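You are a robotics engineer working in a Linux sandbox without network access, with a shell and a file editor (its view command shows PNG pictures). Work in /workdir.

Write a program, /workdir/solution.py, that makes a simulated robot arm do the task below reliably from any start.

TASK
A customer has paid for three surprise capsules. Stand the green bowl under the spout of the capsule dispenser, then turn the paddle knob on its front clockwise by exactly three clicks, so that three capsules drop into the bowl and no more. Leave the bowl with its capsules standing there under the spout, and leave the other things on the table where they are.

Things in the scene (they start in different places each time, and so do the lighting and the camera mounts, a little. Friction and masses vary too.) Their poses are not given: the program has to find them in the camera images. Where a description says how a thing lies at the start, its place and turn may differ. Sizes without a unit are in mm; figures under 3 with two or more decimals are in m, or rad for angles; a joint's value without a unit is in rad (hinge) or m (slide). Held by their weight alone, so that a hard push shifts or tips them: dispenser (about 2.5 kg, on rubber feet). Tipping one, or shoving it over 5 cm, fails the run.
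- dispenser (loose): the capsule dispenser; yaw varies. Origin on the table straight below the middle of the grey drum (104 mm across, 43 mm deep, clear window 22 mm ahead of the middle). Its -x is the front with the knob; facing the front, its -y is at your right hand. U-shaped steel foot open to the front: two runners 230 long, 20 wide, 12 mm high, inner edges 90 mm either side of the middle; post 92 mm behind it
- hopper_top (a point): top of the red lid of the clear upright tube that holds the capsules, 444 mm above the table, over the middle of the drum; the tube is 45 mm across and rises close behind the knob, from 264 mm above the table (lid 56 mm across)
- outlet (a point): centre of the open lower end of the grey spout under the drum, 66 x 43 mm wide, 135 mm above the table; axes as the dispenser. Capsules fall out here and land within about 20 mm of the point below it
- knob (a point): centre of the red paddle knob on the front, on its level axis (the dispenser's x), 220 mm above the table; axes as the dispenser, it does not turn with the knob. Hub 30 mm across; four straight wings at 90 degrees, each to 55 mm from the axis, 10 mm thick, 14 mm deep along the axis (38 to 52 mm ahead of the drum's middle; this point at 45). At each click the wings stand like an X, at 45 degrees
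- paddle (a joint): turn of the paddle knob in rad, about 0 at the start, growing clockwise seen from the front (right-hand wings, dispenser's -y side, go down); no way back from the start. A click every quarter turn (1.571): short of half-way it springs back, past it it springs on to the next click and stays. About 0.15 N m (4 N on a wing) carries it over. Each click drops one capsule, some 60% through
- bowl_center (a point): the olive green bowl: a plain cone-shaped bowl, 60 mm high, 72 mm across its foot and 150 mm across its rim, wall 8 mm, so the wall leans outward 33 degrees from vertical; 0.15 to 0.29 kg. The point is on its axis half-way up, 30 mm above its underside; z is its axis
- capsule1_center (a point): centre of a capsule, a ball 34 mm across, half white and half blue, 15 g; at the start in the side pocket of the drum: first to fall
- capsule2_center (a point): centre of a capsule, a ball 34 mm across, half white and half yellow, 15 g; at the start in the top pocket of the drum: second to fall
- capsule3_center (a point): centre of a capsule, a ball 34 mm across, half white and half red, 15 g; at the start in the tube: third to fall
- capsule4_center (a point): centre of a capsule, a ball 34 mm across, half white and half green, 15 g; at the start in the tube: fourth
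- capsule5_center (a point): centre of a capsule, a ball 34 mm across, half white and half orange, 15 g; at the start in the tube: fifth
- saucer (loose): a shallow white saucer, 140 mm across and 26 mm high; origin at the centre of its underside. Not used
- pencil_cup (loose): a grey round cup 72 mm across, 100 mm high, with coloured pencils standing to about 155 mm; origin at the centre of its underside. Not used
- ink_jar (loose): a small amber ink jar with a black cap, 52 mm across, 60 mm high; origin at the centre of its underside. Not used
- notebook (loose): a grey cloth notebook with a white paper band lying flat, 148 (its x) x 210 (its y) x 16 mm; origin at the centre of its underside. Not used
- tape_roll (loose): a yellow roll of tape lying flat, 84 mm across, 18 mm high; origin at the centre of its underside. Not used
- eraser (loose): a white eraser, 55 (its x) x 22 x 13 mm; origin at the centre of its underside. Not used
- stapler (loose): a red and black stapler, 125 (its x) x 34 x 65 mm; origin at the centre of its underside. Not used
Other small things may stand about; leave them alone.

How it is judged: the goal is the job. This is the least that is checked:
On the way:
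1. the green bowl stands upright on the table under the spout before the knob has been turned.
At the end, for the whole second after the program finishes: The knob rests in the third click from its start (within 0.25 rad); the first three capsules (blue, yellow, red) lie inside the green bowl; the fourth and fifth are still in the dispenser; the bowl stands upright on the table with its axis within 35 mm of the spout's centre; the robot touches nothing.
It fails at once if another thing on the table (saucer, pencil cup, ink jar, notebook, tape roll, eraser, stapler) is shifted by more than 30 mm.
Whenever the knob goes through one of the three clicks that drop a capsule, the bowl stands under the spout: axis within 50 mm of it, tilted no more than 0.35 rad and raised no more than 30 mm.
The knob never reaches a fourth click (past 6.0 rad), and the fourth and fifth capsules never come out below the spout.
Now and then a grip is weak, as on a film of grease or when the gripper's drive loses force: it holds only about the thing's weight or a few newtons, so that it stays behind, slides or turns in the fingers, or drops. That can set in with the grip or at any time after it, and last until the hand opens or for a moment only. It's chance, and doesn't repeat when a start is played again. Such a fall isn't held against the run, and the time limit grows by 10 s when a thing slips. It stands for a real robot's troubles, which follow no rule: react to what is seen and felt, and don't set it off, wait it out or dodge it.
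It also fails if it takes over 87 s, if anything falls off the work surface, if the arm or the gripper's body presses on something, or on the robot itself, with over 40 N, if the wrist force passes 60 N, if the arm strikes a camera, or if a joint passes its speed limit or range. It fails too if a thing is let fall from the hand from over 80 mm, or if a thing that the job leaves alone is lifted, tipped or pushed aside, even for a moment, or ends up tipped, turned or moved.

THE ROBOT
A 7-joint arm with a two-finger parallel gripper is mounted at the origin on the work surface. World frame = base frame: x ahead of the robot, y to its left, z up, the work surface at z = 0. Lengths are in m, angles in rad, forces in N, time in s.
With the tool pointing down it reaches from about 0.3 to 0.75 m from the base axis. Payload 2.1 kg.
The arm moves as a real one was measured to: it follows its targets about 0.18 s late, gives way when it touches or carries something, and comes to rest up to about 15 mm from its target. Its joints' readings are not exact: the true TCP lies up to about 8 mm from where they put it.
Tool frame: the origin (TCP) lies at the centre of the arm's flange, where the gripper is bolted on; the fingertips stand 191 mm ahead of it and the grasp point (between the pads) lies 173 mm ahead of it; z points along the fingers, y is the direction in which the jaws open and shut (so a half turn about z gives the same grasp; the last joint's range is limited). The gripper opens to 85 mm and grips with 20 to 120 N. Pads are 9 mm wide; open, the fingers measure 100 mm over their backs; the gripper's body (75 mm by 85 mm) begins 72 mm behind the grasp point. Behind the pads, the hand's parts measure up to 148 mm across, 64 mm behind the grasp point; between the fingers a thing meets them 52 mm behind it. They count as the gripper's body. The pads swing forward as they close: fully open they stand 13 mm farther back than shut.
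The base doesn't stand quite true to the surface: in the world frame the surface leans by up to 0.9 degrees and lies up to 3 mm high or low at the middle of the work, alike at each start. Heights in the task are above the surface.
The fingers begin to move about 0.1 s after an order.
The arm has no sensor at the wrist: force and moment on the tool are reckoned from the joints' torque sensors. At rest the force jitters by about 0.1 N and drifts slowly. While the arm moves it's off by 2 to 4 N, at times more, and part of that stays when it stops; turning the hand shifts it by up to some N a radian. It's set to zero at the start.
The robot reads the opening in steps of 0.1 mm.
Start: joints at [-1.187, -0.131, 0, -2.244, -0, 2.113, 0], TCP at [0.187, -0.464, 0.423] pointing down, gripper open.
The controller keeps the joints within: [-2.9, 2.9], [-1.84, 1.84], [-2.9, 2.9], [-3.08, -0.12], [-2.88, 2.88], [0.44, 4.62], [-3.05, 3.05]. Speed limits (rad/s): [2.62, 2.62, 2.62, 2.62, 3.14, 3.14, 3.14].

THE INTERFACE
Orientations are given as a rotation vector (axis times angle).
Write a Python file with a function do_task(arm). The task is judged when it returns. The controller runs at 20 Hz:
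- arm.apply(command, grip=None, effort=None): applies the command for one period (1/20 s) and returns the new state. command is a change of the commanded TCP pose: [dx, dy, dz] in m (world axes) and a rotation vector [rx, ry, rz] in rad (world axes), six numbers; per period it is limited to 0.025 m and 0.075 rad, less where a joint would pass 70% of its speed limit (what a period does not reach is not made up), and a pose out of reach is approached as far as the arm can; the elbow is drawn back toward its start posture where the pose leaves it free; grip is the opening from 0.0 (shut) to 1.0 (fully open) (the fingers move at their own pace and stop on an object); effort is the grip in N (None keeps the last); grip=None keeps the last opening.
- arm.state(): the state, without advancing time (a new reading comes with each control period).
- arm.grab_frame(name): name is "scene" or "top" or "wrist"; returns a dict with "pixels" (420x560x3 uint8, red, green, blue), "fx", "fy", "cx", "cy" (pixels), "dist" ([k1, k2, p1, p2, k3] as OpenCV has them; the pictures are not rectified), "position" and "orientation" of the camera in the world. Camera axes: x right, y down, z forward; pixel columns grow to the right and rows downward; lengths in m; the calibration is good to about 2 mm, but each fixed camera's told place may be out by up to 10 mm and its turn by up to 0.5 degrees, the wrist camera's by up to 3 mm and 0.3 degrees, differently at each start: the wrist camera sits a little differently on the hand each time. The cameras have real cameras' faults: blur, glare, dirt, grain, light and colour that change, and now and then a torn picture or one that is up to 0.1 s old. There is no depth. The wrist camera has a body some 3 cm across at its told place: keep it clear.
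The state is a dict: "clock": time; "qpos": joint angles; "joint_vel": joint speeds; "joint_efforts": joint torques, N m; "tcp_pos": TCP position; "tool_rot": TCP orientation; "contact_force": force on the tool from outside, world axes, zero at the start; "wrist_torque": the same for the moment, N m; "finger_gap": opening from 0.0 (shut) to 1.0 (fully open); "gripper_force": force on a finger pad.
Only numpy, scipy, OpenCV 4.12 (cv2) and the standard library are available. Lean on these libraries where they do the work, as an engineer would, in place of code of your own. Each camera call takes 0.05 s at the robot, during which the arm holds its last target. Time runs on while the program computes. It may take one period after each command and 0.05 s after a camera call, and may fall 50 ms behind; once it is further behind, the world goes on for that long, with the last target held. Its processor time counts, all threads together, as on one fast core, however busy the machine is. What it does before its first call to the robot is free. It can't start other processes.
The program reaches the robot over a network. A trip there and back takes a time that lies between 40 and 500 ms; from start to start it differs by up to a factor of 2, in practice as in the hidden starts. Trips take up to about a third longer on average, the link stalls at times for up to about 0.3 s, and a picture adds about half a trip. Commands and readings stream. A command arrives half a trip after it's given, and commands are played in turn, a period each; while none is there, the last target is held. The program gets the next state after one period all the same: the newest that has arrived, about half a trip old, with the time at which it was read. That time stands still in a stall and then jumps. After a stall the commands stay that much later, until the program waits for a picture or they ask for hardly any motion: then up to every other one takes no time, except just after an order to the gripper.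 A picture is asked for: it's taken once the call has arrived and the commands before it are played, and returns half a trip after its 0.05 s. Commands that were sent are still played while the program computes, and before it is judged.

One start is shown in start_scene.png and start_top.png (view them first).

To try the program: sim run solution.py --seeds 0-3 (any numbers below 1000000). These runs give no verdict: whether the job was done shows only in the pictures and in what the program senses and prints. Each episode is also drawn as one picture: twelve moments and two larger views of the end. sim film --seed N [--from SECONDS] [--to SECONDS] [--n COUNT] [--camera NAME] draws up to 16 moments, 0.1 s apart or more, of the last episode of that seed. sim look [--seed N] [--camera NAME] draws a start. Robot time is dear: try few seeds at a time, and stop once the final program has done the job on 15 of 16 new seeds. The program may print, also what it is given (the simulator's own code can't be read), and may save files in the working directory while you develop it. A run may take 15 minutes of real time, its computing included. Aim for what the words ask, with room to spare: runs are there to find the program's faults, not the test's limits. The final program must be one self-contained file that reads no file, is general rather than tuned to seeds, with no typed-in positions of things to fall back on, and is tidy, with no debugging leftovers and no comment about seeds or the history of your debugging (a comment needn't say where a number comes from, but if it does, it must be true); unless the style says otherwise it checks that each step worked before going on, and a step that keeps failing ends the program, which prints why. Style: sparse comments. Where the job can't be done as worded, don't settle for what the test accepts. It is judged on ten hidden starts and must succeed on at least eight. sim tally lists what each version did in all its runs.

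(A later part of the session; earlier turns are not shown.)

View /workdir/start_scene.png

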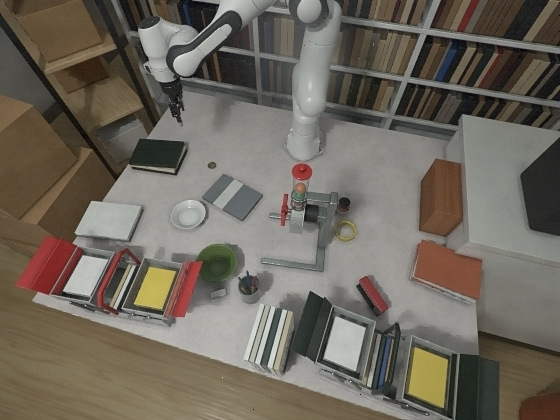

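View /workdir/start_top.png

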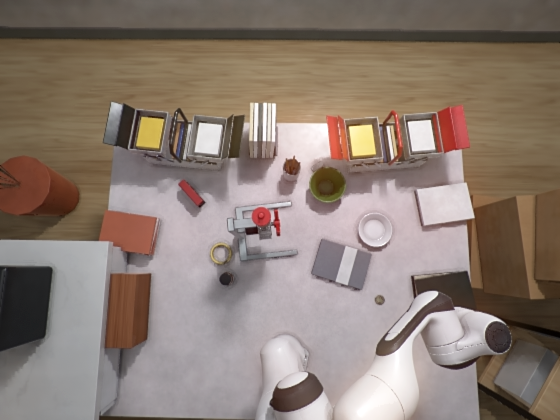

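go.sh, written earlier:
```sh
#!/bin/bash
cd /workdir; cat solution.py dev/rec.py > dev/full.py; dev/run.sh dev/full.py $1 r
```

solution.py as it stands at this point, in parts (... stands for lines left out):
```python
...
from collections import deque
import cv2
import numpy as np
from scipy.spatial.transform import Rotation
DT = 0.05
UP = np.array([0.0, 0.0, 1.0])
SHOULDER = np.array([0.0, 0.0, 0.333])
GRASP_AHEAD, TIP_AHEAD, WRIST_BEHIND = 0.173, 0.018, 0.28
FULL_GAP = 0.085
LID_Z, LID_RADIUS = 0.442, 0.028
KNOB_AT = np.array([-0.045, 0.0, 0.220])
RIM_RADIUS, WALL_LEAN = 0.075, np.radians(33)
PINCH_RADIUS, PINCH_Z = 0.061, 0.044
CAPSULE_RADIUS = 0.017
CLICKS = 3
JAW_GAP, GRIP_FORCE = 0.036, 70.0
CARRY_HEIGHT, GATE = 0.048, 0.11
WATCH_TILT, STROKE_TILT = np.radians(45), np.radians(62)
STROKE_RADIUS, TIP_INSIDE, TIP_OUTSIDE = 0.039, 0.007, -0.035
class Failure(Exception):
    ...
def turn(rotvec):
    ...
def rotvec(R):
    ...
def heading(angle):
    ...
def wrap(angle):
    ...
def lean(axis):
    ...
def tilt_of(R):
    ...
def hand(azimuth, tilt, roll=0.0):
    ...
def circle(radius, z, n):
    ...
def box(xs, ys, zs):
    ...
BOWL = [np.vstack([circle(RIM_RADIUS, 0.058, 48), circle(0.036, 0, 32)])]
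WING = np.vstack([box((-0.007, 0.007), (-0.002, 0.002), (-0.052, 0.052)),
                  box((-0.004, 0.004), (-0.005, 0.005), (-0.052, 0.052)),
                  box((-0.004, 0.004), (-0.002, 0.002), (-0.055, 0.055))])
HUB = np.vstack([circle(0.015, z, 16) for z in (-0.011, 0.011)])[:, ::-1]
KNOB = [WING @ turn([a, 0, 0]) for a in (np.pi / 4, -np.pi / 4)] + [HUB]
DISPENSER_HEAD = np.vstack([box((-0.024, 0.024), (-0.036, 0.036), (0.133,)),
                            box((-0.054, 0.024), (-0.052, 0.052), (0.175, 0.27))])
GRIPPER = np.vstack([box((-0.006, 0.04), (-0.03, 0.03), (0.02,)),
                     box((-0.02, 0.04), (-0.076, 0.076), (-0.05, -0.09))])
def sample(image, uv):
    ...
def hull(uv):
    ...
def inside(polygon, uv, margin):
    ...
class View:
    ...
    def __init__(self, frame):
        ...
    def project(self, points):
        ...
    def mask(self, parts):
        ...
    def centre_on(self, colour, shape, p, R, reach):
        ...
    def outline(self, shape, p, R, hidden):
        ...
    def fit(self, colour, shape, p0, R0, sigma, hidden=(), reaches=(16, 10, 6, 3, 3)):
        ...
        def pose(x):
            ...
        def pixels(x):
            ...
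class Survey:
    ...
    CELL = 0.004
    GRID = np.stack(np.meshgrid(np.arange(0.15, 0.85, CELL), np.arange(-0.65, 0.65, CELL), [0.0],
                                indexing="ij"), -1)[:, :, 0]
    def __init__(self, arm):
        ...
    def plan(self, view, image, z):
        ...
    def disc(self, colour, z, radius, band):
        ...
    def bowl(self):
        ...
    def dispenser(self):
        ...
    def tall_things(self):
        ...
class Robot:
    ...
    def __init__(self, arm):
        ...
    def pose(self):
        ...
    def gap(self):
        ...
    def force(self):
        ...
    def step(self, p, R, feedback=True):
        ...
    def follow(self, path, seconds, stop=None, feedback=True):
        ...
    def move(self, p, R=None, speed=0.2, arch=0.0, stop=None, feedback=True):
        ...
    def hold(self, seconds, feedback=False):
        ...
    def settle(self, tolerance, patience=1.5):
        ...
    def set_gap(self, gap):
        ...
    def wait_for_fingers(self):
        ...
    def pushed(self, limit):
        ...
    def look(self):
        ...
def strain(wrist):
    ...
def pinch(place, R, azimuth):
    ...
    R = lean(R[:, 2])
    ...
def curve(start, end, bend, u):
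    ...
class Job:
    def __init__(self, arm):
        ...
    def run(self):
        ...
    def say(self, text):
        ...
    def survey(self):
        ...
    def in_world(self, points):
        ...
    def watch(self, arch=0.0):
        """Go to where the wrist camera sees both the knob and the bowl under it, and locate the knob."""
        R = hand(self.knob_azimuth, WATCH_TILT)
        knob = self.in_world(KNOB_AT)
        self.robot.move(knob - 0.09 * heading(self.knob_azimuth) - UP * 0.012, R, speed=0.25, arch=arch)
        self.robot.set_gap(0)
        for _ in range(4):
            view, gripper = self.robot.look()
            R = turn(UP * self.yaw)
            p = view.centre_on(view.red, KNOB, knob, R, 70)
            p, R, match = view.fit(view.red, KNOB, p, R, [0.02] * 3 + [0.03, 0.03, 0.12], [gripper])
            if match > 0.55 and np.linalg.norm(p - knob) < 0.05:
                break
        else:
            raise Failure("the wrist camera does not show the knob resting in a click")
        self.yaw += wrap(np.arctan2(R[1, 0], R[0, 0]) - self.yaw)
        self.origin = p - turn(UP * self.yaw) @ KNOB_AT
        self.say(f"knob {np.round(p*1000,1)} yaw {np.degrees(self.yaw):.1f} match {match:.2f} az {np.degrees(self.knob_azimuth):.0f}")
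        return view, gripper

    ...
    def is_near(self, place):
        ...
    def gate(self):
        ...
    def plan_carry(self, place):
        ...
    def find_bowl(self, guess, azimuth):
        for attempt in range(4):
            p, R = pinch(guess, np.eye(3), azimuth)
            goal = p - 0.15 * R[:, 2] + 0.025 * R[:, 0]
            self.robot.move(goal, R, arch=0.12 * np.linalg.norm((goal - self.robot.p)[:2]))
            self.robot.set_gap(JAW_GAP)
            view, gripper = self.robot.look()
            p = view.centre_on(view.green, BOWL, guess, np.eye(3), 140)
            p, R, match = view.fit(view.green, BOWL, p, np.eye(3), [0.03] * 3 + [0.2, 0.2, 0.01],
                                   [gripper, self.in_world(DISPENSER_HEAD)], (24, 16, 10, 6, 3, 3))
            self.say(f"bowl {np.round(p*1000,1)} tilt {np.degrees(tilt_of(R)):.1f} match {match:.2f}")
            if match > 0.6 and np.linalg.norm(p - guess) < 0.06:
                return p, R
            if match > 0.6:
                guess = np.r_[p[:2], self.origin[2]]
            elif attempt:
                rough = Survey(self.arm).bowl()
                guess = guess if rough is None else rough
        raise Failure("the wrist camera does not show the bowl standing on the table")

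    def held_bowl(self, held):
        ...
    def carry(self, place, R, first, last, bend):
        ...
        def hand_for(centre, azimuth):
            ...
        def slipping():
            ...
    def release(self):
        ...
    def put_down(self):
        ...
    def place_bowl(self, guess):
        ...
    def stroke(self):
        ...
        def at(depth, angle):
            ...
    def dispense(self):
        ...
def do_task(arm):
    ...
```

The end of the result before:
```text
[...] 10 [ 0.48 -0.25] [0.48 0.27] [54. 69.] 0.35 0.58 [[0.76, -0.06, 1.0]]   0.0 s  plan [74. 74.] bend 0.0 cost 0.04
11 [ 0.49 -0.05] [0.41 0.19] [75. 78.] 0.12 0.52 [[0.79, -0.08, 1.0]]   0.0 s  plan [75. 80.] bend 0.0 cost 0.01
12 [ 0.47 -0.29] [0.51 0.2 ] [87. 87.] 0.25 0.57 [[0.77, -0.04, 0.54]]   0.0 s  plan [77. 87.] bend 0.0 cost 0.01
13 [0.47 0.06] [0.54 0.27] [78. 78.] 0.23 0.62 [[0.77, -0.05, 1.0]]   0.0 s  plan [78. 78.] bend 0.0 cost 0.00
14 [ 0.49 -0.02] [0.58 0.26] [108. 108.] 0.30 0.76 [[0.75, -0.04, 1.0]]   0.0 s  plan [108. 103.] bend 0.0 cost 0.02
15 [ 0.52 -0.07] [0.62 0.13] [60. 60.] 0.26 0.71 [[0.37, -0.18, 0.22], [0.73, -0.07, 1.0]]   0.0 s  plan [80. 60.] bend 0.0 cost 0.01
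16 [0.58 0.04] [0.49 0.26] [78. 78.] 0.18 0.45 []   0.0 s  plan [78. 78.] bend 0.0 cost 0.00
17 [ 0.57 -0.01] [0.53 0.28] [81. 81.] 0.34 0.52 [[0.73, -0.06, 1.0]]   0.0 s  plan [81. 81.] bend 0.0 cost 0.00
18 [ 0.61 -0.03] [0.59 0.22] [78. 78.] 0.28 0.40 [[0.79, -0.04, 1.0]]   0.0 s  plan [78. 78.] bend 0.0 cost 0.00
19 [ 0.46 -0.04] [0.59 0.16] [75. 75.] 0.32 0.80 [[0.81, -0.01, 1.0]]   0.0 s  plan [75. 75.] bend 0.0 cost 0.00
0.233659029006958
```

```bash
cd /workdir; python3 - <<'E'
s=open('solution.py').read()
s=s.replace("""        self.robot.move(knob - 0.09 * heading(self.knob_azimuth) - UP * 0.012, R, speed=0.25, arch=arch)
        self.robot.set_gap(0)
""","""        self.robot.set_gap(0)
        self.robot.move(knob - 0.09 * heading(self.knob_azimuth) - UP * 0.012, R, speed=0.25, arch=arch)
""")
s=s.replace("""            self.robot.move(goal, R, arch=0.12 * np.linalg.norm((goal - self.robot.p)[:2]))
            self.robot.set_gap(JAW_GAP)
""","""            self.robot.set_gap(JAW_GAP)
            self.robot.move(goal, R, arch=0.12 * np.linalg.norm((goal - self.robot.p)[:2]))
""")
open('solution.py','w').write(s)
E
dev/go.sh 3-4
cat > dev/sheet.py <<'E'
import pickle,cv2,numpy as np,sys
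FR,LOG=pickle.load(open(f'/workdir/data/r{sys.argv[1]}.pkl','rb'))
ims=[]
for i,(n,f,s,k) in enumerate(FR):
    if n!='wrist': continue
    im=f['pixels'][...,::-1].copy(); cv2.putText(im,'%d %.1f'%(i,s['clock']),(5,25),0,.8,(255,0,255),2); ims.append(cv2.resize(im,None,fx=.75,fy=.75,interpolation=cv2.INTER_AREA))
ims+=[ims[0]*0]*(-len(ims)%4)
cv2.imwrite('/workdir/pics/m.png',np.vstack([np.hstack(ims[i:i+4]) for i in range(0,len(ims),4)]))
E
python3 dev/sheet.py 3
```

View /workdir/pics/m.png

```text
seed 3: ran (61.14 s, 0.07 s of it while the program computed)
  peaks (forces smoothed over 0.04 s; joint_speed as a share of its limit): {'wrist_N': 7.29, 'joint_speed': 0.33}
  printed:
      4.5 s  knob [480.9 123.9 217.1] yaw 91.2 match 0.94 az 90
      4.5 s  plan [41. 91.] bend 0.0 cost 0.03
      9.0 s  bowl [ 582.2 -412.    -7.1] tilt 1.5 match 0.95
      9.0 s  plan [41. 91.] bend 0.0 cost 0.03
     13.0 s  gripped 0.0041
     14.6 s  held [-5.9 -1.4 -2.6] z 0.042 tilt 1.6 0.3 match 0.89 gap 0.0041 71
     20.2 s  held [-1.   1.5 -3.5] z 0.043 tilt 2.0 1.3 match 1.00 gap 0.0041 71
     27.0 s  bowl [479.6 171.   -7.4] tilt 1.0 match 0.91
     27.0 s  the bowl stands 2 mm from the spout's axis
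     29.9 s  knob [481.3 123.  218. ] yaw 91.8 match 0.95 az 90
     39.9 s  knob [481.2 123.4 217.5] yaw 92.6 match 0.94 az 90
     49.7 s  knob [481.2 123.4 217.5] yaw 92.1 match 0.95 az 90
     59.7 s  knob [481.2 123.4 217.5] yaw 92.4 match 0.93 az 90
seed 4: ran (61.57 s, 0.06 s of it while the program computed)
  peaks (forces smoothed over 0.04 s; joint_speed as a share of its limit): {'wrist_N': 11.97, 'joint_speed': 0.39}
  printed:
      4.9 s  knob [583.4 166.7 215.2] yaw 75.2 match 0.94 az 75
      4.9 s  plan [75. 75.] bend 0.0 cost 0.00
      9.1 s  bowl [ 427.8 -267.2   -7.8] tilt 0.9 match 1.00
      9.1 s  plan [75. 75.] bend 0.0 cost 0.00
     12.9 s  gripped 0.0043
     14.5 s  held [ 3.6 -1.4 -0.2] z 0.034 tilt 0.9 2.1 match 1.00 gap 0.0043 67
     19.6 s  held [-0.3 -0.2 -0. ] z 0.043 tilt 1.4 0.1 match 1.00 gap 0.0043 67
     26.5 s  bowl [595.  205.2  -8.9] tilt 0.9 match 1.00
     26.5 s  the bowl stands 5 mm from the spout's axis
     29.5 s  knob [583.8 166.6 215.1] yaw 75.3 match 0.94 az 75
     39.6 s  knob [583.8 167.1 214.7] yaw 76.3 match 0.93 az 75
     49.6 s  knob [583.9 166.8 215.3] yaw 75.6 match 0.93 az 75
     60.0 s  knob [584.  167.2 215. ] yaw 75.8 match 0.93 az 75
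seed 3 drawn, picture: /workdir/pics/film_25_3.png
seed 4 drawn, picture: /workdir/pics/film_25_4.png
2 run
```

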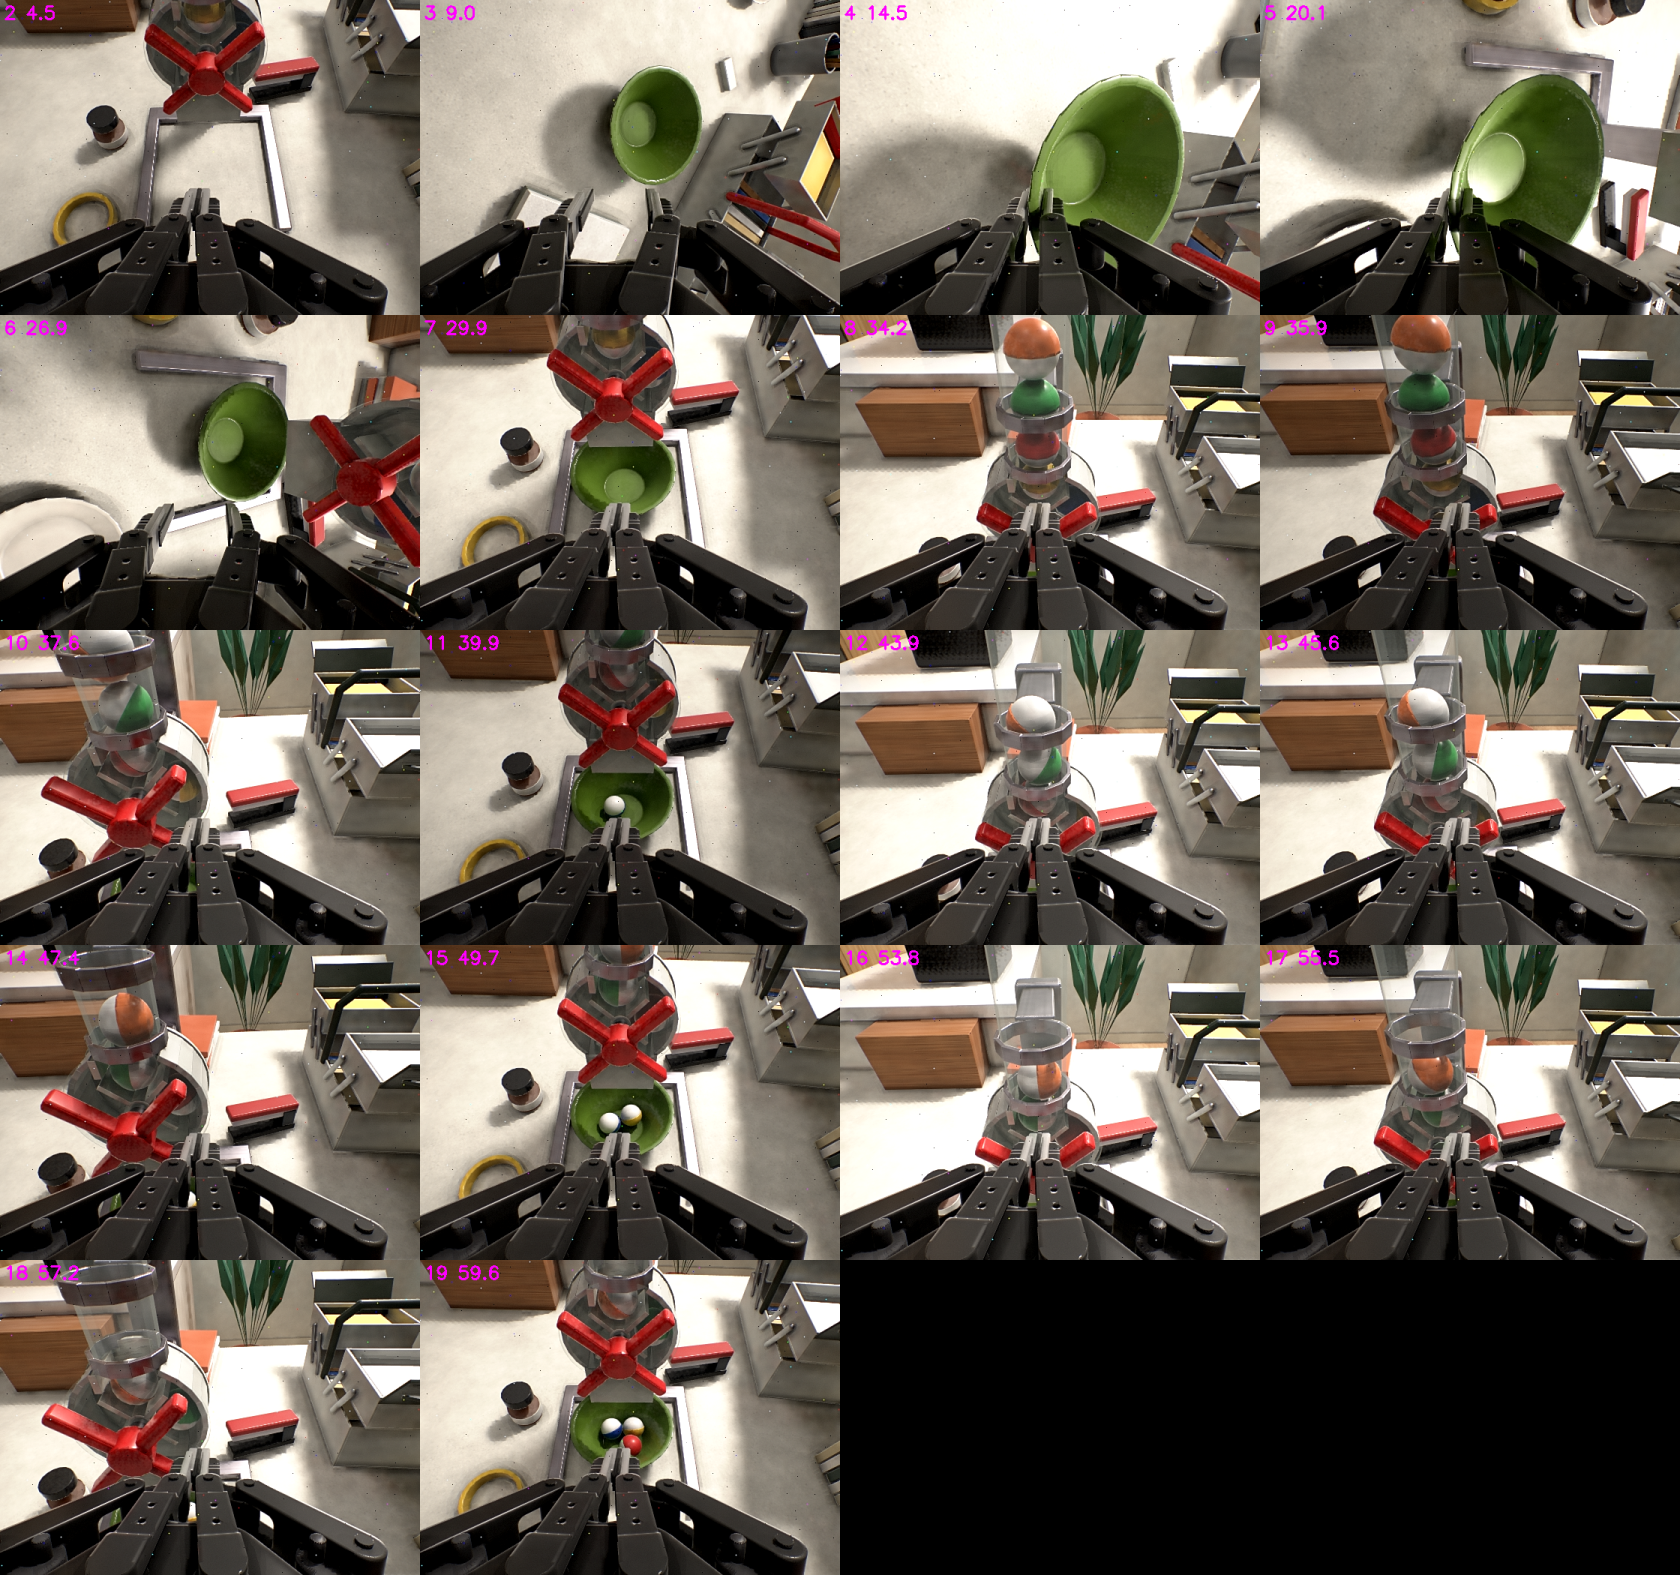

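View /workdir/pics/film_25_4.png

```bash
cd /workdir; cat > dev/lg.py <<'E'
import pickle,numpy as np,sys
sys.path.insert(0,'/workdir')
from solution import *
FR,LOG=pickle.load(open(f'/workdir/data/r{sys.argv[1]}.pkl','rb')); a,b=float(sys.argv[2]),float(sys.argv[3]); n=int(sys.argv[4])
np.set_printoptions(precision=1,suppress=True,linewidth=200)
K=None
if len(sys.argv)>5: K=np.array(list(map(float,sys.argv[5:8])))/1000; Y=turn(UP*np.radians(float(sys.argv[8])))
for i,(p,R,tr,s,g) in enumerate(LOG):
    if a<=s['clock']<=b and i%n==0:
        Q=turn(s['tool_rot']); q=s['tcp_pos']+Q[:,2]*GRASP_AHEAD; p6,R6=LOG[i-6][:2]
        if K is None: print('%.2f'%s['clock'],q*1000,'err',(q-p6)*1000,np.degrees(rotvec(Q@R6.T)),'F',s['contact_force'],'gap %.1f %.0f'%(s['finger_gap']*85,s['gripper_force']),'M',s['wrist_torque']*10)
        else:
            t=(q+Q[:,2]*TIP_AHEAD-K)@Y*1000; r=(p6+R6[:,2]*TIP_AHEAD-K)@Y*1000
            f=lambda t:'x %5.1f r %4.1f a %4.0f'%(t[0],np.hypot(t[1],t[2]),np.degrees(np.arctan2(t[2],-t[1])))
            print('%.2f'%s['clock'],f(t),'| ref',f(r),'F',s['contact_force']@Y)
E
python3 dev/lg.py 4 9 25.5 4; python3 dev/lg.py 4 29.5 39 3 583.8 166.6 215.1 75.3
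```

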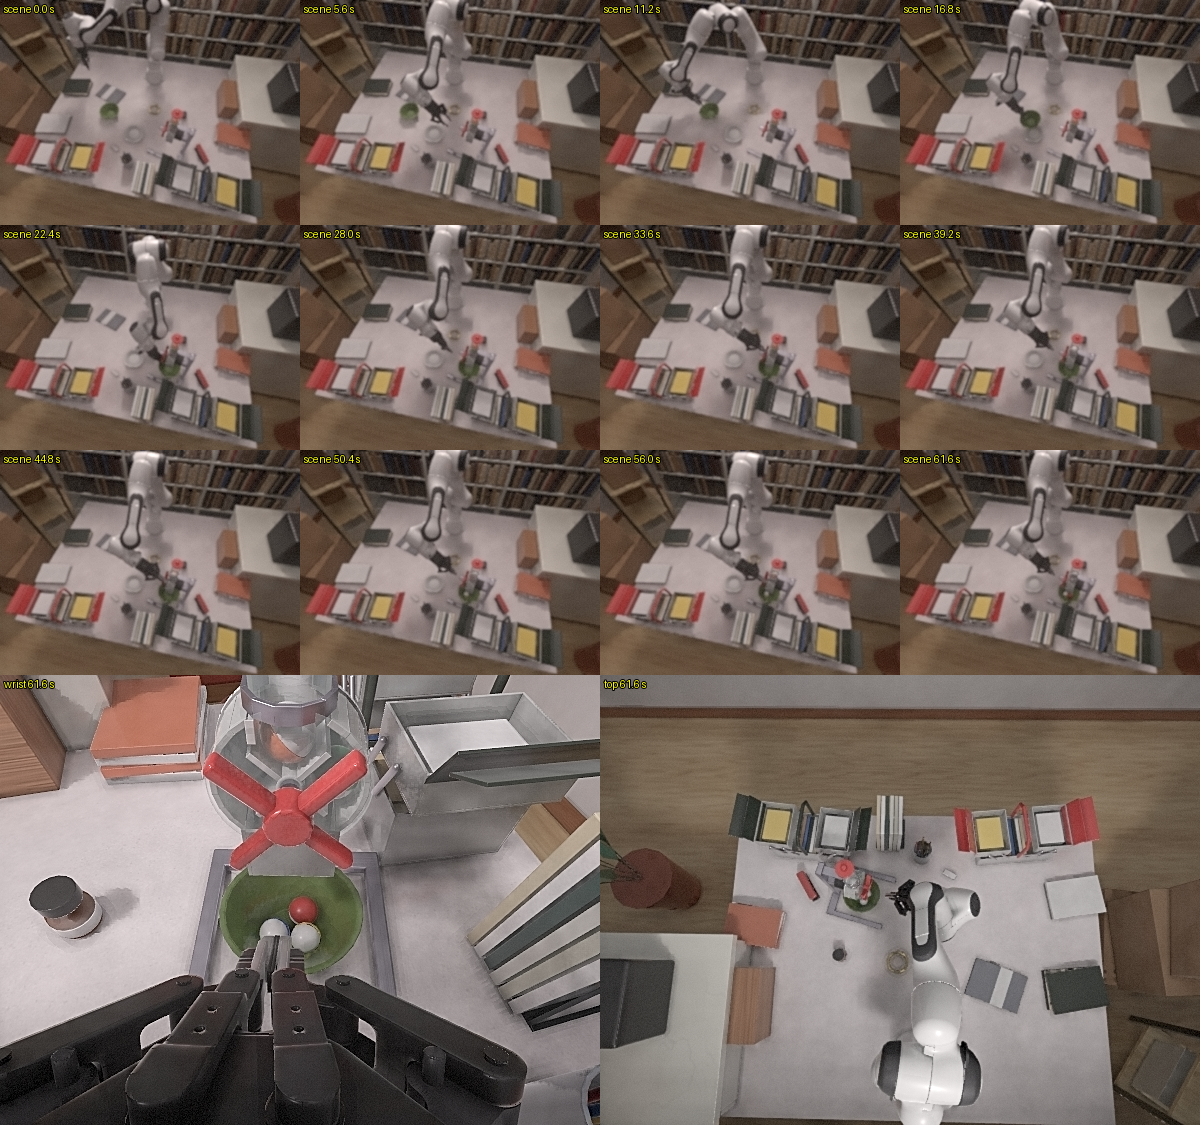

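```text
9.18 [ 416.1 -412.   164.6] err [ 6.3 -1.6 -0.4] [ 0.5 -0.5  1.9] F [ 3.3 -1.1 -1.4] gap 36.0 0 M [-10.   -3.1  -1.9]
9.38 [ 416.1 -411.9  164.7] err [ 6.3 -1.6 -0.4] [ 0.5 -0.5  1.9] F [ 3.3 -1.3 -1.4] gap 36.0 0 M [-10.2  -3.   -1.8]
9.57 [ 416.1 -411.4  164. ] err [ 6.8 -5.9  6. ] [ 0.6 -0.5  2. ] F [ 3.5 -2.2 -0.9] gap 36.0 0 M [-11.2  -3.3  -1.6]
9.78 [ 416.3 -405.4  149.8] err [  8.1 -16.9  16.4] [ 0.9 -0.3  1.8] F [ 3.6 -1.9 -1.2] gap 36.0 0 M [-10.5  -3.6  -2.1]
9.97 [ 414.2 -389.4  118.6] err [  7.5 -21.3  14.7] [1.2 0.3 1.1] F [ 5.  -0.4 -1.3] gap 36.0 0 M [-8.7 -5.2 -3.2]
10.18 [ 409.1 -369.9   86.1] err [  3.4 -16.4   3.4] [1.2 1.  0.8] F [ 2.5  1.2 -1.8] gap 36.0 0 M [-6.9 -1.7 -2. ]
10.38 [ 403.9 -359.4   74.2] err [-1.6 -8.2 -5.3] [0.9 1.4 0.7] F [ 2.1 -0.9 -2.3] gap 36.0 0 M [-10.5  -1.4  -0.8]
10.57 [ 400.7 -356.6   78.9] err [-4.8 -5.4 -0.6] [0.3 1.3 0.6] F [ 3.3  0.1 -1.8] gap 36.0 0 M [-8.  -3.6 -2.2]
10.78 [ 399.1 -353.9   84. ] err [-6.4 -2.6  4.6] [-0.3  1.2  0.6] F [ 2.3 -1.2 -2.1] gap 36.0 0 M [-10.1  -2.3  -1.2]
10.98 [ 399.7 -350.4   85.3] err [-5.8  0.8  5.8] [-0.6  1.   0.6] F [ 3.5 -0.1 -1.2] gap 36.0 0 M [-7.8 -3.4 -1.9]
11.18 [ 401.8 -347.9   84.3] err [-3.8  3.4  4.8] [-0.6  0.8  0.4] F [ 2.8 -0.3 -1. ] gap 36.0 0 M [-7.8 -2.2 -1.5]
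11.37 [ 403.5 -346.5   83.2] err [-2.1  4.5  4.2] [-0.6  0.6  0.3] F [ 2.   0.1 -0.1] gap 36.0 0 M [-6.9 -0.8 -1.3]
11.58 [ 405.3 -344.1   80.2] err [-1.6  1.8  9.5] [-0.7  0.3  0.1] F [ 2.4 -0.9 -1.1] gap 36.0 0 M [-8.8 -1.8 -1.3]
11.78 [ 407.7 -338.2   68.7] err [-1.5 -0.9 12.3] [-0.6  0.1 -0.1] F [ 2.9 -0.  -0.7] gap 36.0 0 M [-7.3 -2.1 -1.8]
11.98 [ 410.  -331.2   51.5] err [-1.4 -2.   8.4] [-0.3 -0.1 -0.1] F [ 3.6 -0.1 -1.4] gap 36.0 0 M [-8.  -3.  -2.3]
12.18 [ 411.1 -327.2   38.6] err [-1.2 -1.6  1.5] [-0.  -0.1 -0.1] F [ 3.8  0.9 -2.5] gap 36.0 0 M [-7.4 -3.7 -2.7]
12.38 [ 410.9 -326.6   34.9] err [-1.5 -1.1 -2.2] [ 0.  -0.  -0.1] F [ 3.4 -0.  -0.3] gap 36.0 0 M [-7.2 -2.7 -2.2]
12.57 [ 411.  -326.6   34.9] err [-1.3 -1.1 -2.2] [ 0.  -0.  -0.1] F [ 3.2  0.1 -0.7] gap 26.4 0 M [-7.3 -2.4 -2.1]
12.78 [ 413.1 -322.7   38.1] err [0.7 2.9 0.9] [ 0.6 -0.3  0.1] F [ 3.4 -1.9 -1.5] gap 4.3 68 M [-13.4  -0.8  -0. ]
12.98 [ 413.3 -323.2   37.7] err [0.9 2.3 0.6] [ 0.5 -0.3  0.1] F [ 2.7 -0.  -0. ] gap 4.3 68 M [-4.4 -3.6 -0.2]
13.18 [ 413.3 -323.2   37.8] err [1.  2.3 0.6] [ 0.5 -0.3  0.1] F [ 2.6  0.1 -0.1] gap 4.3 68 M [-4.  -3.6 -0.2]
13.37 [ 413.3 -323.2   37.8] err [ 1.   2.4 -4.6] [ 0.4 -0.3  0.1] F [ 2.7  0.4 -0.4] gap 4.3 68 M [-4.1 -3.6 -0.3]
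13.58 [ 413.3 -324.9   39.6] err [  1.1   1.  -20.1] [-0.1 -0.4  0. ] F [ 3.3 -0.2 -4.5] gap 4.3 67 M [-14.2  -0.9  -2. ]
13.76 [ 413.3 -329.3   49.6] err [  1.1  -3.2 -28.8] [-0.8 -0.7 -0.1] F [ 2.3 -1.1 -5.3] gap 4.3 67 M [-15.7   0.5  -1.2]
13.98 [ 412.8 -331.4   69.7] err [  0.6  -5.2 -17.5] [-1.1 -1.2  0.2] F [ 3.3 -0.6 -4.1] gap 4.3 67 M [-14.   -1.1  -1.9]
14.54 [ 412.8 -331.4   77.3] err [ 0.6 -5.1 -9.9] [-1.1 -1.3  0.4] F [ 3.1  0.2 -4.6] gap 4.3 67 M [-13.4  -0.6  -2. ]
14.75 [ 412.8 -331.3   77.3] err [ 0.6 -5.1 -9.9] [-1.1 -1.3  0.4] F [ 3.3  0.1 -4.6] gap 4.3 67 M [-13.6  -0.8  -2.1]
14.94 [ 412.6 -331.5   77.3] err [ 1.8 -5.4 -9.7] [-1.  -0.8  0.4] F [ 3.7 -0.5 -4.7] gap 4.3 67 M [-14.3  -1.5  -2.1]
15.13 [ 410.5 -333.3   77.3] err [ 3.6 -7.4 -8.9] [-0.5  0.7  0.1] F [ 4.  -1.9 -4.7] gap 4.3 67 M [-16.6  -1.8  -1.9]
15.34 [ 408.4 -331.6   79. ] err [ -0.2 -10.2  -7.2] [-0.4  0.7 -0.2] F [ 2.9 -1.2 -3.9] gap 4.3 67 M [-14.7   0.   -1.9]
15.53 [ 410.6 -320.1   82.8] err [ -2.9 -11.7  -3.3] [ 0.2  0.4 -0. ] F [ 4.  -1.5 -4.4] gap 4.3 67 M [-15.6  -1.8  -2.5]
15.75 [ 416.5 -298.2   88. ] err [-4.5 -9.7  1.8] [ 0.9 -0.1  0.5] F [ 2.9 -0.2 -4.2] gap 4.3 67 M [-14.1   0.1  -2.1]
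15.95 [ 425.8 -272.4   90.7] err [-4.8 -9.7  4.5] [ 1.  -0.8  1.1] F [ 2.7 -1.  -4.8] gap 4.3 67 M [-15.7   0.3  -1.6]
16.15 [ 437.4 -242.4   91. ] err [ -4.6 -10.    4.8] [ 0.9 -1.2  1.4] F [ 0.8 -1.6 -2.4] gap 4.3 67 M [-14.9   3.6  -0.2]
16.33 [ 446.1 -217.7   90.1] err [ -8.5 -18.9   3.9] [ 0.7 -1.1  1.5] F [ 2.6 -2.2 -3.6] gap 4.3 67 M [-16.6   0.7  -1. ]
16.54 [ 457.5 -188.4   88.5] err [-10.5 -25.3   2.4] [ 0.6 -1.1  1.2] F [ 2.8 -0.7 -4.3] gap 4.3 67 M [-14.4   0.3  -1.9]
16.74 [ 472.5 -150.4   86.6] err [ -9.1 -23.8   0.4] [ 0.5 -0.9  0.9] F [ 2.3 -1.1 -4.5] gap 4.3 67 M [-15.4   1.1  -1.2]
16.94 [ 486.8 -111.8   85. ] err [ -8.3 -21.1  -1.1] [ 0.3 -0.6  0.7] F [ 1.9 -0.4 -4.5] gap 4.3 67 M [-14.4   1.7  -1. ]
17.14 [499.3 -76.8  84.1] err [ -8.6 -20.4  -2.1] [ 0.1 -0.3  0.4] F [ 2.5 -1.3 -3.8] gap 4.3 68 M [-15.2   0.7  -1.2]
17.34 [510.8 -44.4  84. ] err [ -8.8 -19.2  -2.1] [-0.1 -0.1  0.1] F [ 3.1 -0.3 -4.2] gap 4.3 68 M [-13.9  -0.3  -1.9]
17.54 [521.3 -13.6  85.6] err [ -8.4 -15.4  -0.6] [-0.3  0.  -0.1] F [ 3.  -0.7 -3.8] gap 4.3 68 M [-14.3  -0.1  -1.7]
17.74 [528.5  12.8  86.9] err [ -9.3 -10.6   0.7] [-0.6  0.2 -0.2] F [ 3.6 -0.8 -4.9] gap 4.3 68 M [-15.1  -1.2  -1.7]
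17.95 [532.7  32.7  87.5] err [-10.6  -5.5   1.3] [-0.9  0.3 -0.2] F [ 2.8  0.1 -3.8] gap 4.3 68 M [-12.9   0.2  -1.8]
18.14 [535.   45.1  88. ] err [-10.9   0.2   1.8] [-1.   0.4 -0.3] F [ 3.3 -0.9 -3.9] gap 4.3 68 M [-14.6  -0.6  -1.7]
18.35 [537.5  50.9  89.4] err [-8.5  5.7  3.3] [-1.1  0.3 -0.3] F [ 4.5 -1.7 -4.8] gap 4.3 68 M [-16.1  -2.6  -2.2]
18.54 [538.8  49.   89.6] err [-7.2  3.8  3.4] [-1.1  0.2 -0.6] F [ 3.1 -1.4 -4.3] gap 4.3 67 M [-15.4  -0.3  -1.4]
18.75 [539.   48.   89.1] err [-7.   2.7  2.9] [-1.2  0.3 -0.8] F [ 1.8 -1.  -4.1] gap 4.3 67 M [-14.6   1.7  -1. ]
18.95 [539.2  48.2  88.7] err [-6.8  3.   2.6] [-1.2  0.3 -0.9] F [ 2.2 -1.1 -3.8] gap 4.3 67 M [-14.3   1.1  -1. ]
19.15 [539.5  48.2  88.4] err [-6.5  3.   2.2] [-1.3  0.4 -1. ] F [ 2.3 -0.9 -4. ] gap 4.3 67 M [-14.3   0.8  -1.1]
19.74 [540.1  48.   87.8] err [-5.9  2.8  1.6] [-1.4  0.4 -1.2] F [ 2.6  0.  -3.8] gap 4.3 67 M [-12.6   0.6  -1.5]
19.97 [540.2  48.   87.8] err [-5.8  2.5  1.6] [-1.4  0.4 -1.2] F [ 2.3  0.6 -3.7] gap 4.3 67 M [-11.7   0.8  -1.5]
20.16 [542.2  50.2  88.3] err [-5.6 -1.6  2.1] [-1.3  0.3 -1.1] F [ 2.8 -0.2 -3.4] gap 4.3 67 M [-12.7   0.3  -1.9]
20.37 [546.7  60.2  88.3] err [-4.5 -4.4  2.8] [-0.8  0.1 -0.6] F [ 3.2 -0.7 -4.4] gap 4.3 67 M [-14.4  -0.7  -2.1]
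20.57 [551.6  74.9  86.7] err [-4.1 -6.8  3.7] [-0.2  0.1  0.2] F [ 2.9 -0.9 -4.2] gap 4.3 67 M [-14.7  -0.2  -1.4]
20.76 [557.6  90.9  82.6] err [-3.2 -9.8  4.1] [ 0.1 -0.   0.5] F [ 2.3 -1.  -5. ] gap 4.3 67 M [-15.6   0.5  -1.2]
20.96 [563.7 108.8  75.5] err [ -2.1 -10.7   3.7] [ 0.2 -0.   0.7] F [ 2.  -0.2 -3.1] gap 4.3 67 M [-13.2   1.4  -1.2]
21.17 [569.  126.6  66.9] err [-1.1 -9.1  2.3] [ 0.2 -0.   0.7] F [ 2.8 -0.6 -4. ] gap 4.3 67 M [-14.4  -0.1  -1.5]
21.36 [572.7 139.6  59.5] err [-0.5 -7.5  1. ] [0.2 0.  0.5] F [ 2.3  0.4 -4.9] gap 4.3 67 M [-13.6   0.5  -1.5]
21.56 [575.1 147.9  54.6] err [ 0.8 -3.5 -1.6] [0.1 0.1 0.4] F [ 2.   0.1 -3.6] gap 4.3 67 M [-13.3   1.3  -1.1]
21.77 [576.2 150.1  53.9] err [ 1.8 -1.3 -2.2] [0.2 0.  0.2] F [ 2.9 -0.1 -2.6] gap 4.3 67 M [-12.7   0.4  -1.7]
21.95 [576.7 150.6  54.3] err [ 2.4 -0.8 -1.9] [0.2 0.  0. ] F [ 2.5 -0.6 -3.1] gap 4.3 67 M [-13.7   0.7  -1.5]
22.17 [576.8 151.9  54.4] err [ 2.5  0.5 -1.7] [ 0.2  0.  -0.1] F [ 3.2 -0.2 -3.5] gap 4.3 67 M [-13.3  -0.3  -2.1]
22.37 [576.7 153.   54.4] err [ 2.4  1.7 -1.7] [ 0.3  0.  -0.1] F [ 3.6  0.7 -3.4] gap 4.3 67 M [-12.1  -0.8  -2.3]
22.56 [576.7 153.7  54.5] err [ 2.4  2.4 -1.6] [ 0.3  0.  -0.1] F [ 3.   0.2 -3.9] gap 4.3 67 M [-13.1  -0.2  -2. ]
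22.75 [576.7 154.   54.5] err [2.4 2.6 0.8] [ 0.3  0.  -0.2] F [ 2.9 -0.  -4.1] gap 4.3 67 M [-13.4  -0.1  -1.8]
22.96 [577.2 153.9  54.4] err [2.9 2.6 8.3] [ 0.4  0.  -0.6] F [ 3.9 -0.7 -4.1] gap 4.3 67 M [-14.3  -1.5  -2.3]
23.16 [576.4 153.3  49.5] err [ 2.1  1.9 11.1] [ 0.4  0.4 -1.1] F [ 1.9 -0.8 -3.7] gap 4.3 68 M [-14.4   1.6  -1.2]
23.35 [574.6 152.3  42.9] err [0.3 1.  6.8] [ 0.4  0.8 -1.5] F [ 2.1 -1.2 -4.2] gap 4.3 68 M [-15.4   1.2  -1. ]
23.55 [573.9 152.   40.8] err [-0.4  0.7  4.7] [ 0.3  1.  -1.6] F [ 3.3 -0.8 -3.9] gap 4.3 68 M [-14.4  -0.2  -1.8]
23.77 [574.  152.3  40.9] err [-0.3  0.9  4.8] [ 0.4  0.9 -1.6] F [ 2.6 -1.4 -0.9] gap 22.5 0 M [-9.8 -1.4 -1.1]
23.96 [574.1 152.5  41. ] err [-0.2  1.2  4.9] [ 0.4  0.9 -1.7] F [ 2.2 -1.1 -0.8] gap 36.0 0 M [-9.  -0.6 -1.1]
24.17 [574.  152.7  41. ] err [-0.3  1.4  4.9] [ 0.4  0.9 -1.7] F [ 1.9 -1.3 -0.7] gap 36.0 0 M [-9.4 -0.3 -0.9]
24.36 [574.  152.9  41. ] err [-0.3  1.5  4.9] [ 0.5  0.9 -1.7] F [ 2.  -0.9 -1. ] gap 36.0 0 M [-9.  -0.4 -1.1]
24.55 [574.8 151.7  41.9] err [ 2.4  6.2 -3.8] [ 0.4  0.8 -1.7] F [ 2.9 -0.9 -1.4] gap 36.0 0 M [-9.2 -1.7 -1.5]
24.77 [580.9 142.8  54.1] err [ 12.7   9.9 -12. ] [ 0.3 -0.1 -2.1] F [ 3.4 -0.4 -2.5] gap 36.0 0 M [-9.3 -2.4 -2. ]
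24.97 [584.4 131.1  76.3] err [19.9  9.8 -8.7] [ 0.8 -1.  -2.1] F [ 2.1 -0.9 -1.2] gap 36.0 0 M [-8.9 -0.3 -1.3]
25.15 [581.1 122.   90.9] err [17.7  4.7 -0.8] [ 0.9 -1.3 -1.7] F [ 3.8 -0.2 -1.6] gap 36.0 0 M [-8.4 -2.9 -2.9]
25.35 [576.3 116.7  97.9] err [ 11.    9.7 -12.5] [ 0.5 -1.7 -0.2] F [ 2.9 -0.8 -2. ] gap 36.0 0 M [-10.1  -1.6  -1.6]
29.65 x -73.1 r 28.2 a  -74 | ref x -77.2 r 24.6 a  -92 F [ 2.1  0.3 -2.2]
29.77 x -73.1 r 28.2 a  -74 | ref x -77.2 r 24.6 a  -92 F [ 2.1  0.3 -2.4]
29.93 x -71.7 r 26.6 a  -74 | ref x -74.4 r 20.4 a  -92 F [ 0.3  0.2 -1.4]
30.10 x -65.5 r 17.9 a  -71 | ref x -67.1 r  9.7 a  -92 F [ 2.   0.2 -0.8]
30.23 x -58.4 r  7.0 a  -55 | ref x -57.6 r  4.6 a   87 F [ 1.6 -0.6 -1.3]
30.39 x -48.8 r 12.0 a   80 | ref x -47.8 r 19.4 a   88 F [ 1.5 -0.  -2. ]
30.55 x -41.4 r 27.0 a   90 | ref x -39.7 r 31.7 a   88 F [ 2.1  0.2 -1.2]
30.69 x -37.4 r 36.5 a   91 | ref x -35.3 r 38.5 a   88 F [ 1.6 -0.6 -2.4]
30.85 x -36.4 r 40.6 a   92 | ref x -35.0 r 39.0 a   88 F [ 1.6  0.4 -1.6]
30.99 x -36.4 r 41.5 a   92 | ref x -35.0 r 39.0 a   88 F [ 0.5  1.  -2.1]
31.15 x -36.1 r 42.0 a   92 | ref x -33.4 r 39.0 a   88 F [ 0.6 -0.1 -2.7]
31.30 x -34.5 r 43.3 a   91 | ref x -26.2 r 39.0 a   88 F [ 0.8  0.3 -1.8]
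31.45 x -26.7 r 45.7 a   93 | ref x -15.8 r 39.0 a   88 F [ 0.1  0.3 -1.3]
31.59 x -15.7 r 47.0 a   95 | ref x  -5.0 r 39.0 a   88 F [ 0.6 -0.3 -1.4]
31.75 x  -4.1 r 47.0 a   96 | ref x   3.6 r 39.0 a   88 F [ 1.1 -0.5 -1.3]
31.89 x   2.2 r 45.4 a   97 | ref x   7.0 r 39.0 a   88 F [ 0.8 -0.8 -0.8]
32.05 x   3.2 r 42.2 a   97 | ref x   7.0 r 39.0 a   88 F [0.7 0.7 0.2]
32.20 x   2.3 r 39.1 a   96 | ref x   7.0 r 39.0 a   88 F [ 1.2  0.4 -1.4]
32.34 x   1.6 r 36.5 a   95 | ref x   7.0 r 39.0 a   88 F [ 2.8  0.6 -2.8]
32.49 x   1.6 r 34.5 a   95 | ref x   7.0 r 39.0 a   88 F [ 1.6  0.4 -2.5]
32.62 x   2.5 r 33.8 a   94 | ref x   7.0 r 39.0 a   88 F [ 2.1  0.4 -1.6]
33.17 x   5.8 r 35.0 a   89 | ref x   7.0 r 39.0 a   88 F [ 0.6  0.5 -1.1]
33.33 x   5.8 r 35.0 a   89 | ref x   7.0 r 39.0 a   88 F [ 0.7  0.6 -1.2]
33.47 x   5.8 r 35.0 a   89 | ref x   7.0 r 39.0 a   88 F [ 0.9  0.5 -1.4]
33.61 x   6.0 r 35.8 a   86 | ref x   7.0 r 39.0 a   81 F [ 0.7 -0.1 -1.8]
33.77 x   6.9 r 37.7 a   78 | ref x   7.0 r 39.0 a   71 F [ 2.1 -0.6  0.3]
33.84 x   7.4 r 38.5 a   73 | ref x   7.0 r 39.0 a   58 F [ 1.6 -0.1 -0.9]
34.08 x   9.1 r 39.4 a   57 | ref x   7.0 r 39.0 a   46 F [ 0.7  1.9 -0.2]
34.23 x   9.6 r 39.2 a   51 | ref x   7.0 r 39.0 a   38 F [-0.1  2.7  0.2]
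34.92 x  11.9 r 40.6 a   43 | ref x   7.0 r 39.0 a   36 F [0.  2.3 0.1]
35.08 x  11.9 r 40.6 a   43 | ref x   7.0 r 39.0 a   36 F [0.  2.3 0.2]
35.22 x  12.0 r 40.6 a   43 | ref x   7.0 r 39.0 a   36 F [0.2 2.4 0.3]
35.37 x  11.8 r 40.4 a   42 | ref x   7.1 r 39.0 a   30 F [0.1 2.2 0.8]
35.52 x  11.7 r 39.8 a   36 | ref x   7.1 r 39.0 a   19 F [1.1 3.5 1.5]
35.68 x  11.5 r 38.7 a   26 | ref x   7.1 r 39.0 a    7 F [2.8 2.  2. ]
35.83 x  11.1 r 37.8 a   12 | ref x   7.1 r 39.0 a   -5 F [2.7 1.3 1. ]
35.96 x   8.5 r 40.2 a   -5 | ref x   7.1 r 39.0 a  -12 F [ 1.6 -0.3 -1.1]
36.12 x   4.3 r 44.7 a  -17 | ref x   7.1 r 39.0 a  -14 F [ 2.  -0.3 -2. ]
36.27 x   3.2 r 46.7 a  -19 | ref x   7.1 r 39.0 a  -14 F [ 1.6 -0.6 -1.5]
36.43 x   3.8 r 47.1 a  -18 | ref x   7.1 r 39.0 a  -14 F [ 1.2 -0.8 -1.5]
36.95 x   4.5 r 47.5 a  -16 | ref x   7.1 r 39.0 a  -14 F [ 1.5 -0.7 -1.4]
37.09 x   4.5 r 47.5 a  -16 | ref x   7.1 r 39.0 a  -14 F [ 1.5 -0.8 -1.8]
37.25 x   4.4 r 47.5 a  -16 | ref x   7.1 r 39.0 a  -14 F [ 1.4 -0.7 -1.9]
37.27 x   4.4 r 47.5 a  -16 | ref x  -0.6 r 39.0 a  -14 F [ 1.8 -0.4 -1.6]
37.55 x  -6.9 r 50.9 a  -18 | ref x -16.8 r 39.0 a  -14 F [ 2.5  0.3 -0.9]
37.70 x -13.2 r 52.5 a  -17 | ref x -31.3 r 39.0 a  -14 F [ 2.4  0.  -1.7]
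37.84 x -20.5 r 52.3 a  -18 | ref x -35.4 r 38.7 a  -14 F [ 1.5 -0.3 -1.6]
38.00 x -31.5 r 53.0 a  -17 | ref x -40.8 r 34.5 a  -20 F [ 0.7  0.5 -1.6]
38.15 x -37.0 r 52.4 a  -18 | ref x -50.4 r 28.2 a  -33 F [ 0.5 -0.6 -0.5]
38.29 x -41.3 r 46.4 a  -22 | ref x -61.5 r 23.6 a  -54 F [ 1.5 -0.2 -1.5]
38.45 x -53.1 r 37.7 a  -29 | ref x -71.2 r 23.2 a  -78 F [ 1.8 -0.8 -1.5]
38.60 x -66.2 r 28.4 a  -40 | ref x -76.8 r 24.6 a  -90 F [ 1.2 -0.7 -1.4]
38.73 x -74.5 r 21.1 a  -54 | ref x -77.2 r 24.7 a  -91 F [ 1.9  0.  -2.3]
38.89 x -78.8 r 16.0 a  -75 | ref x -77.2 r 24.7 a  -91 F [ 2.6  0.7 -1.7]
```

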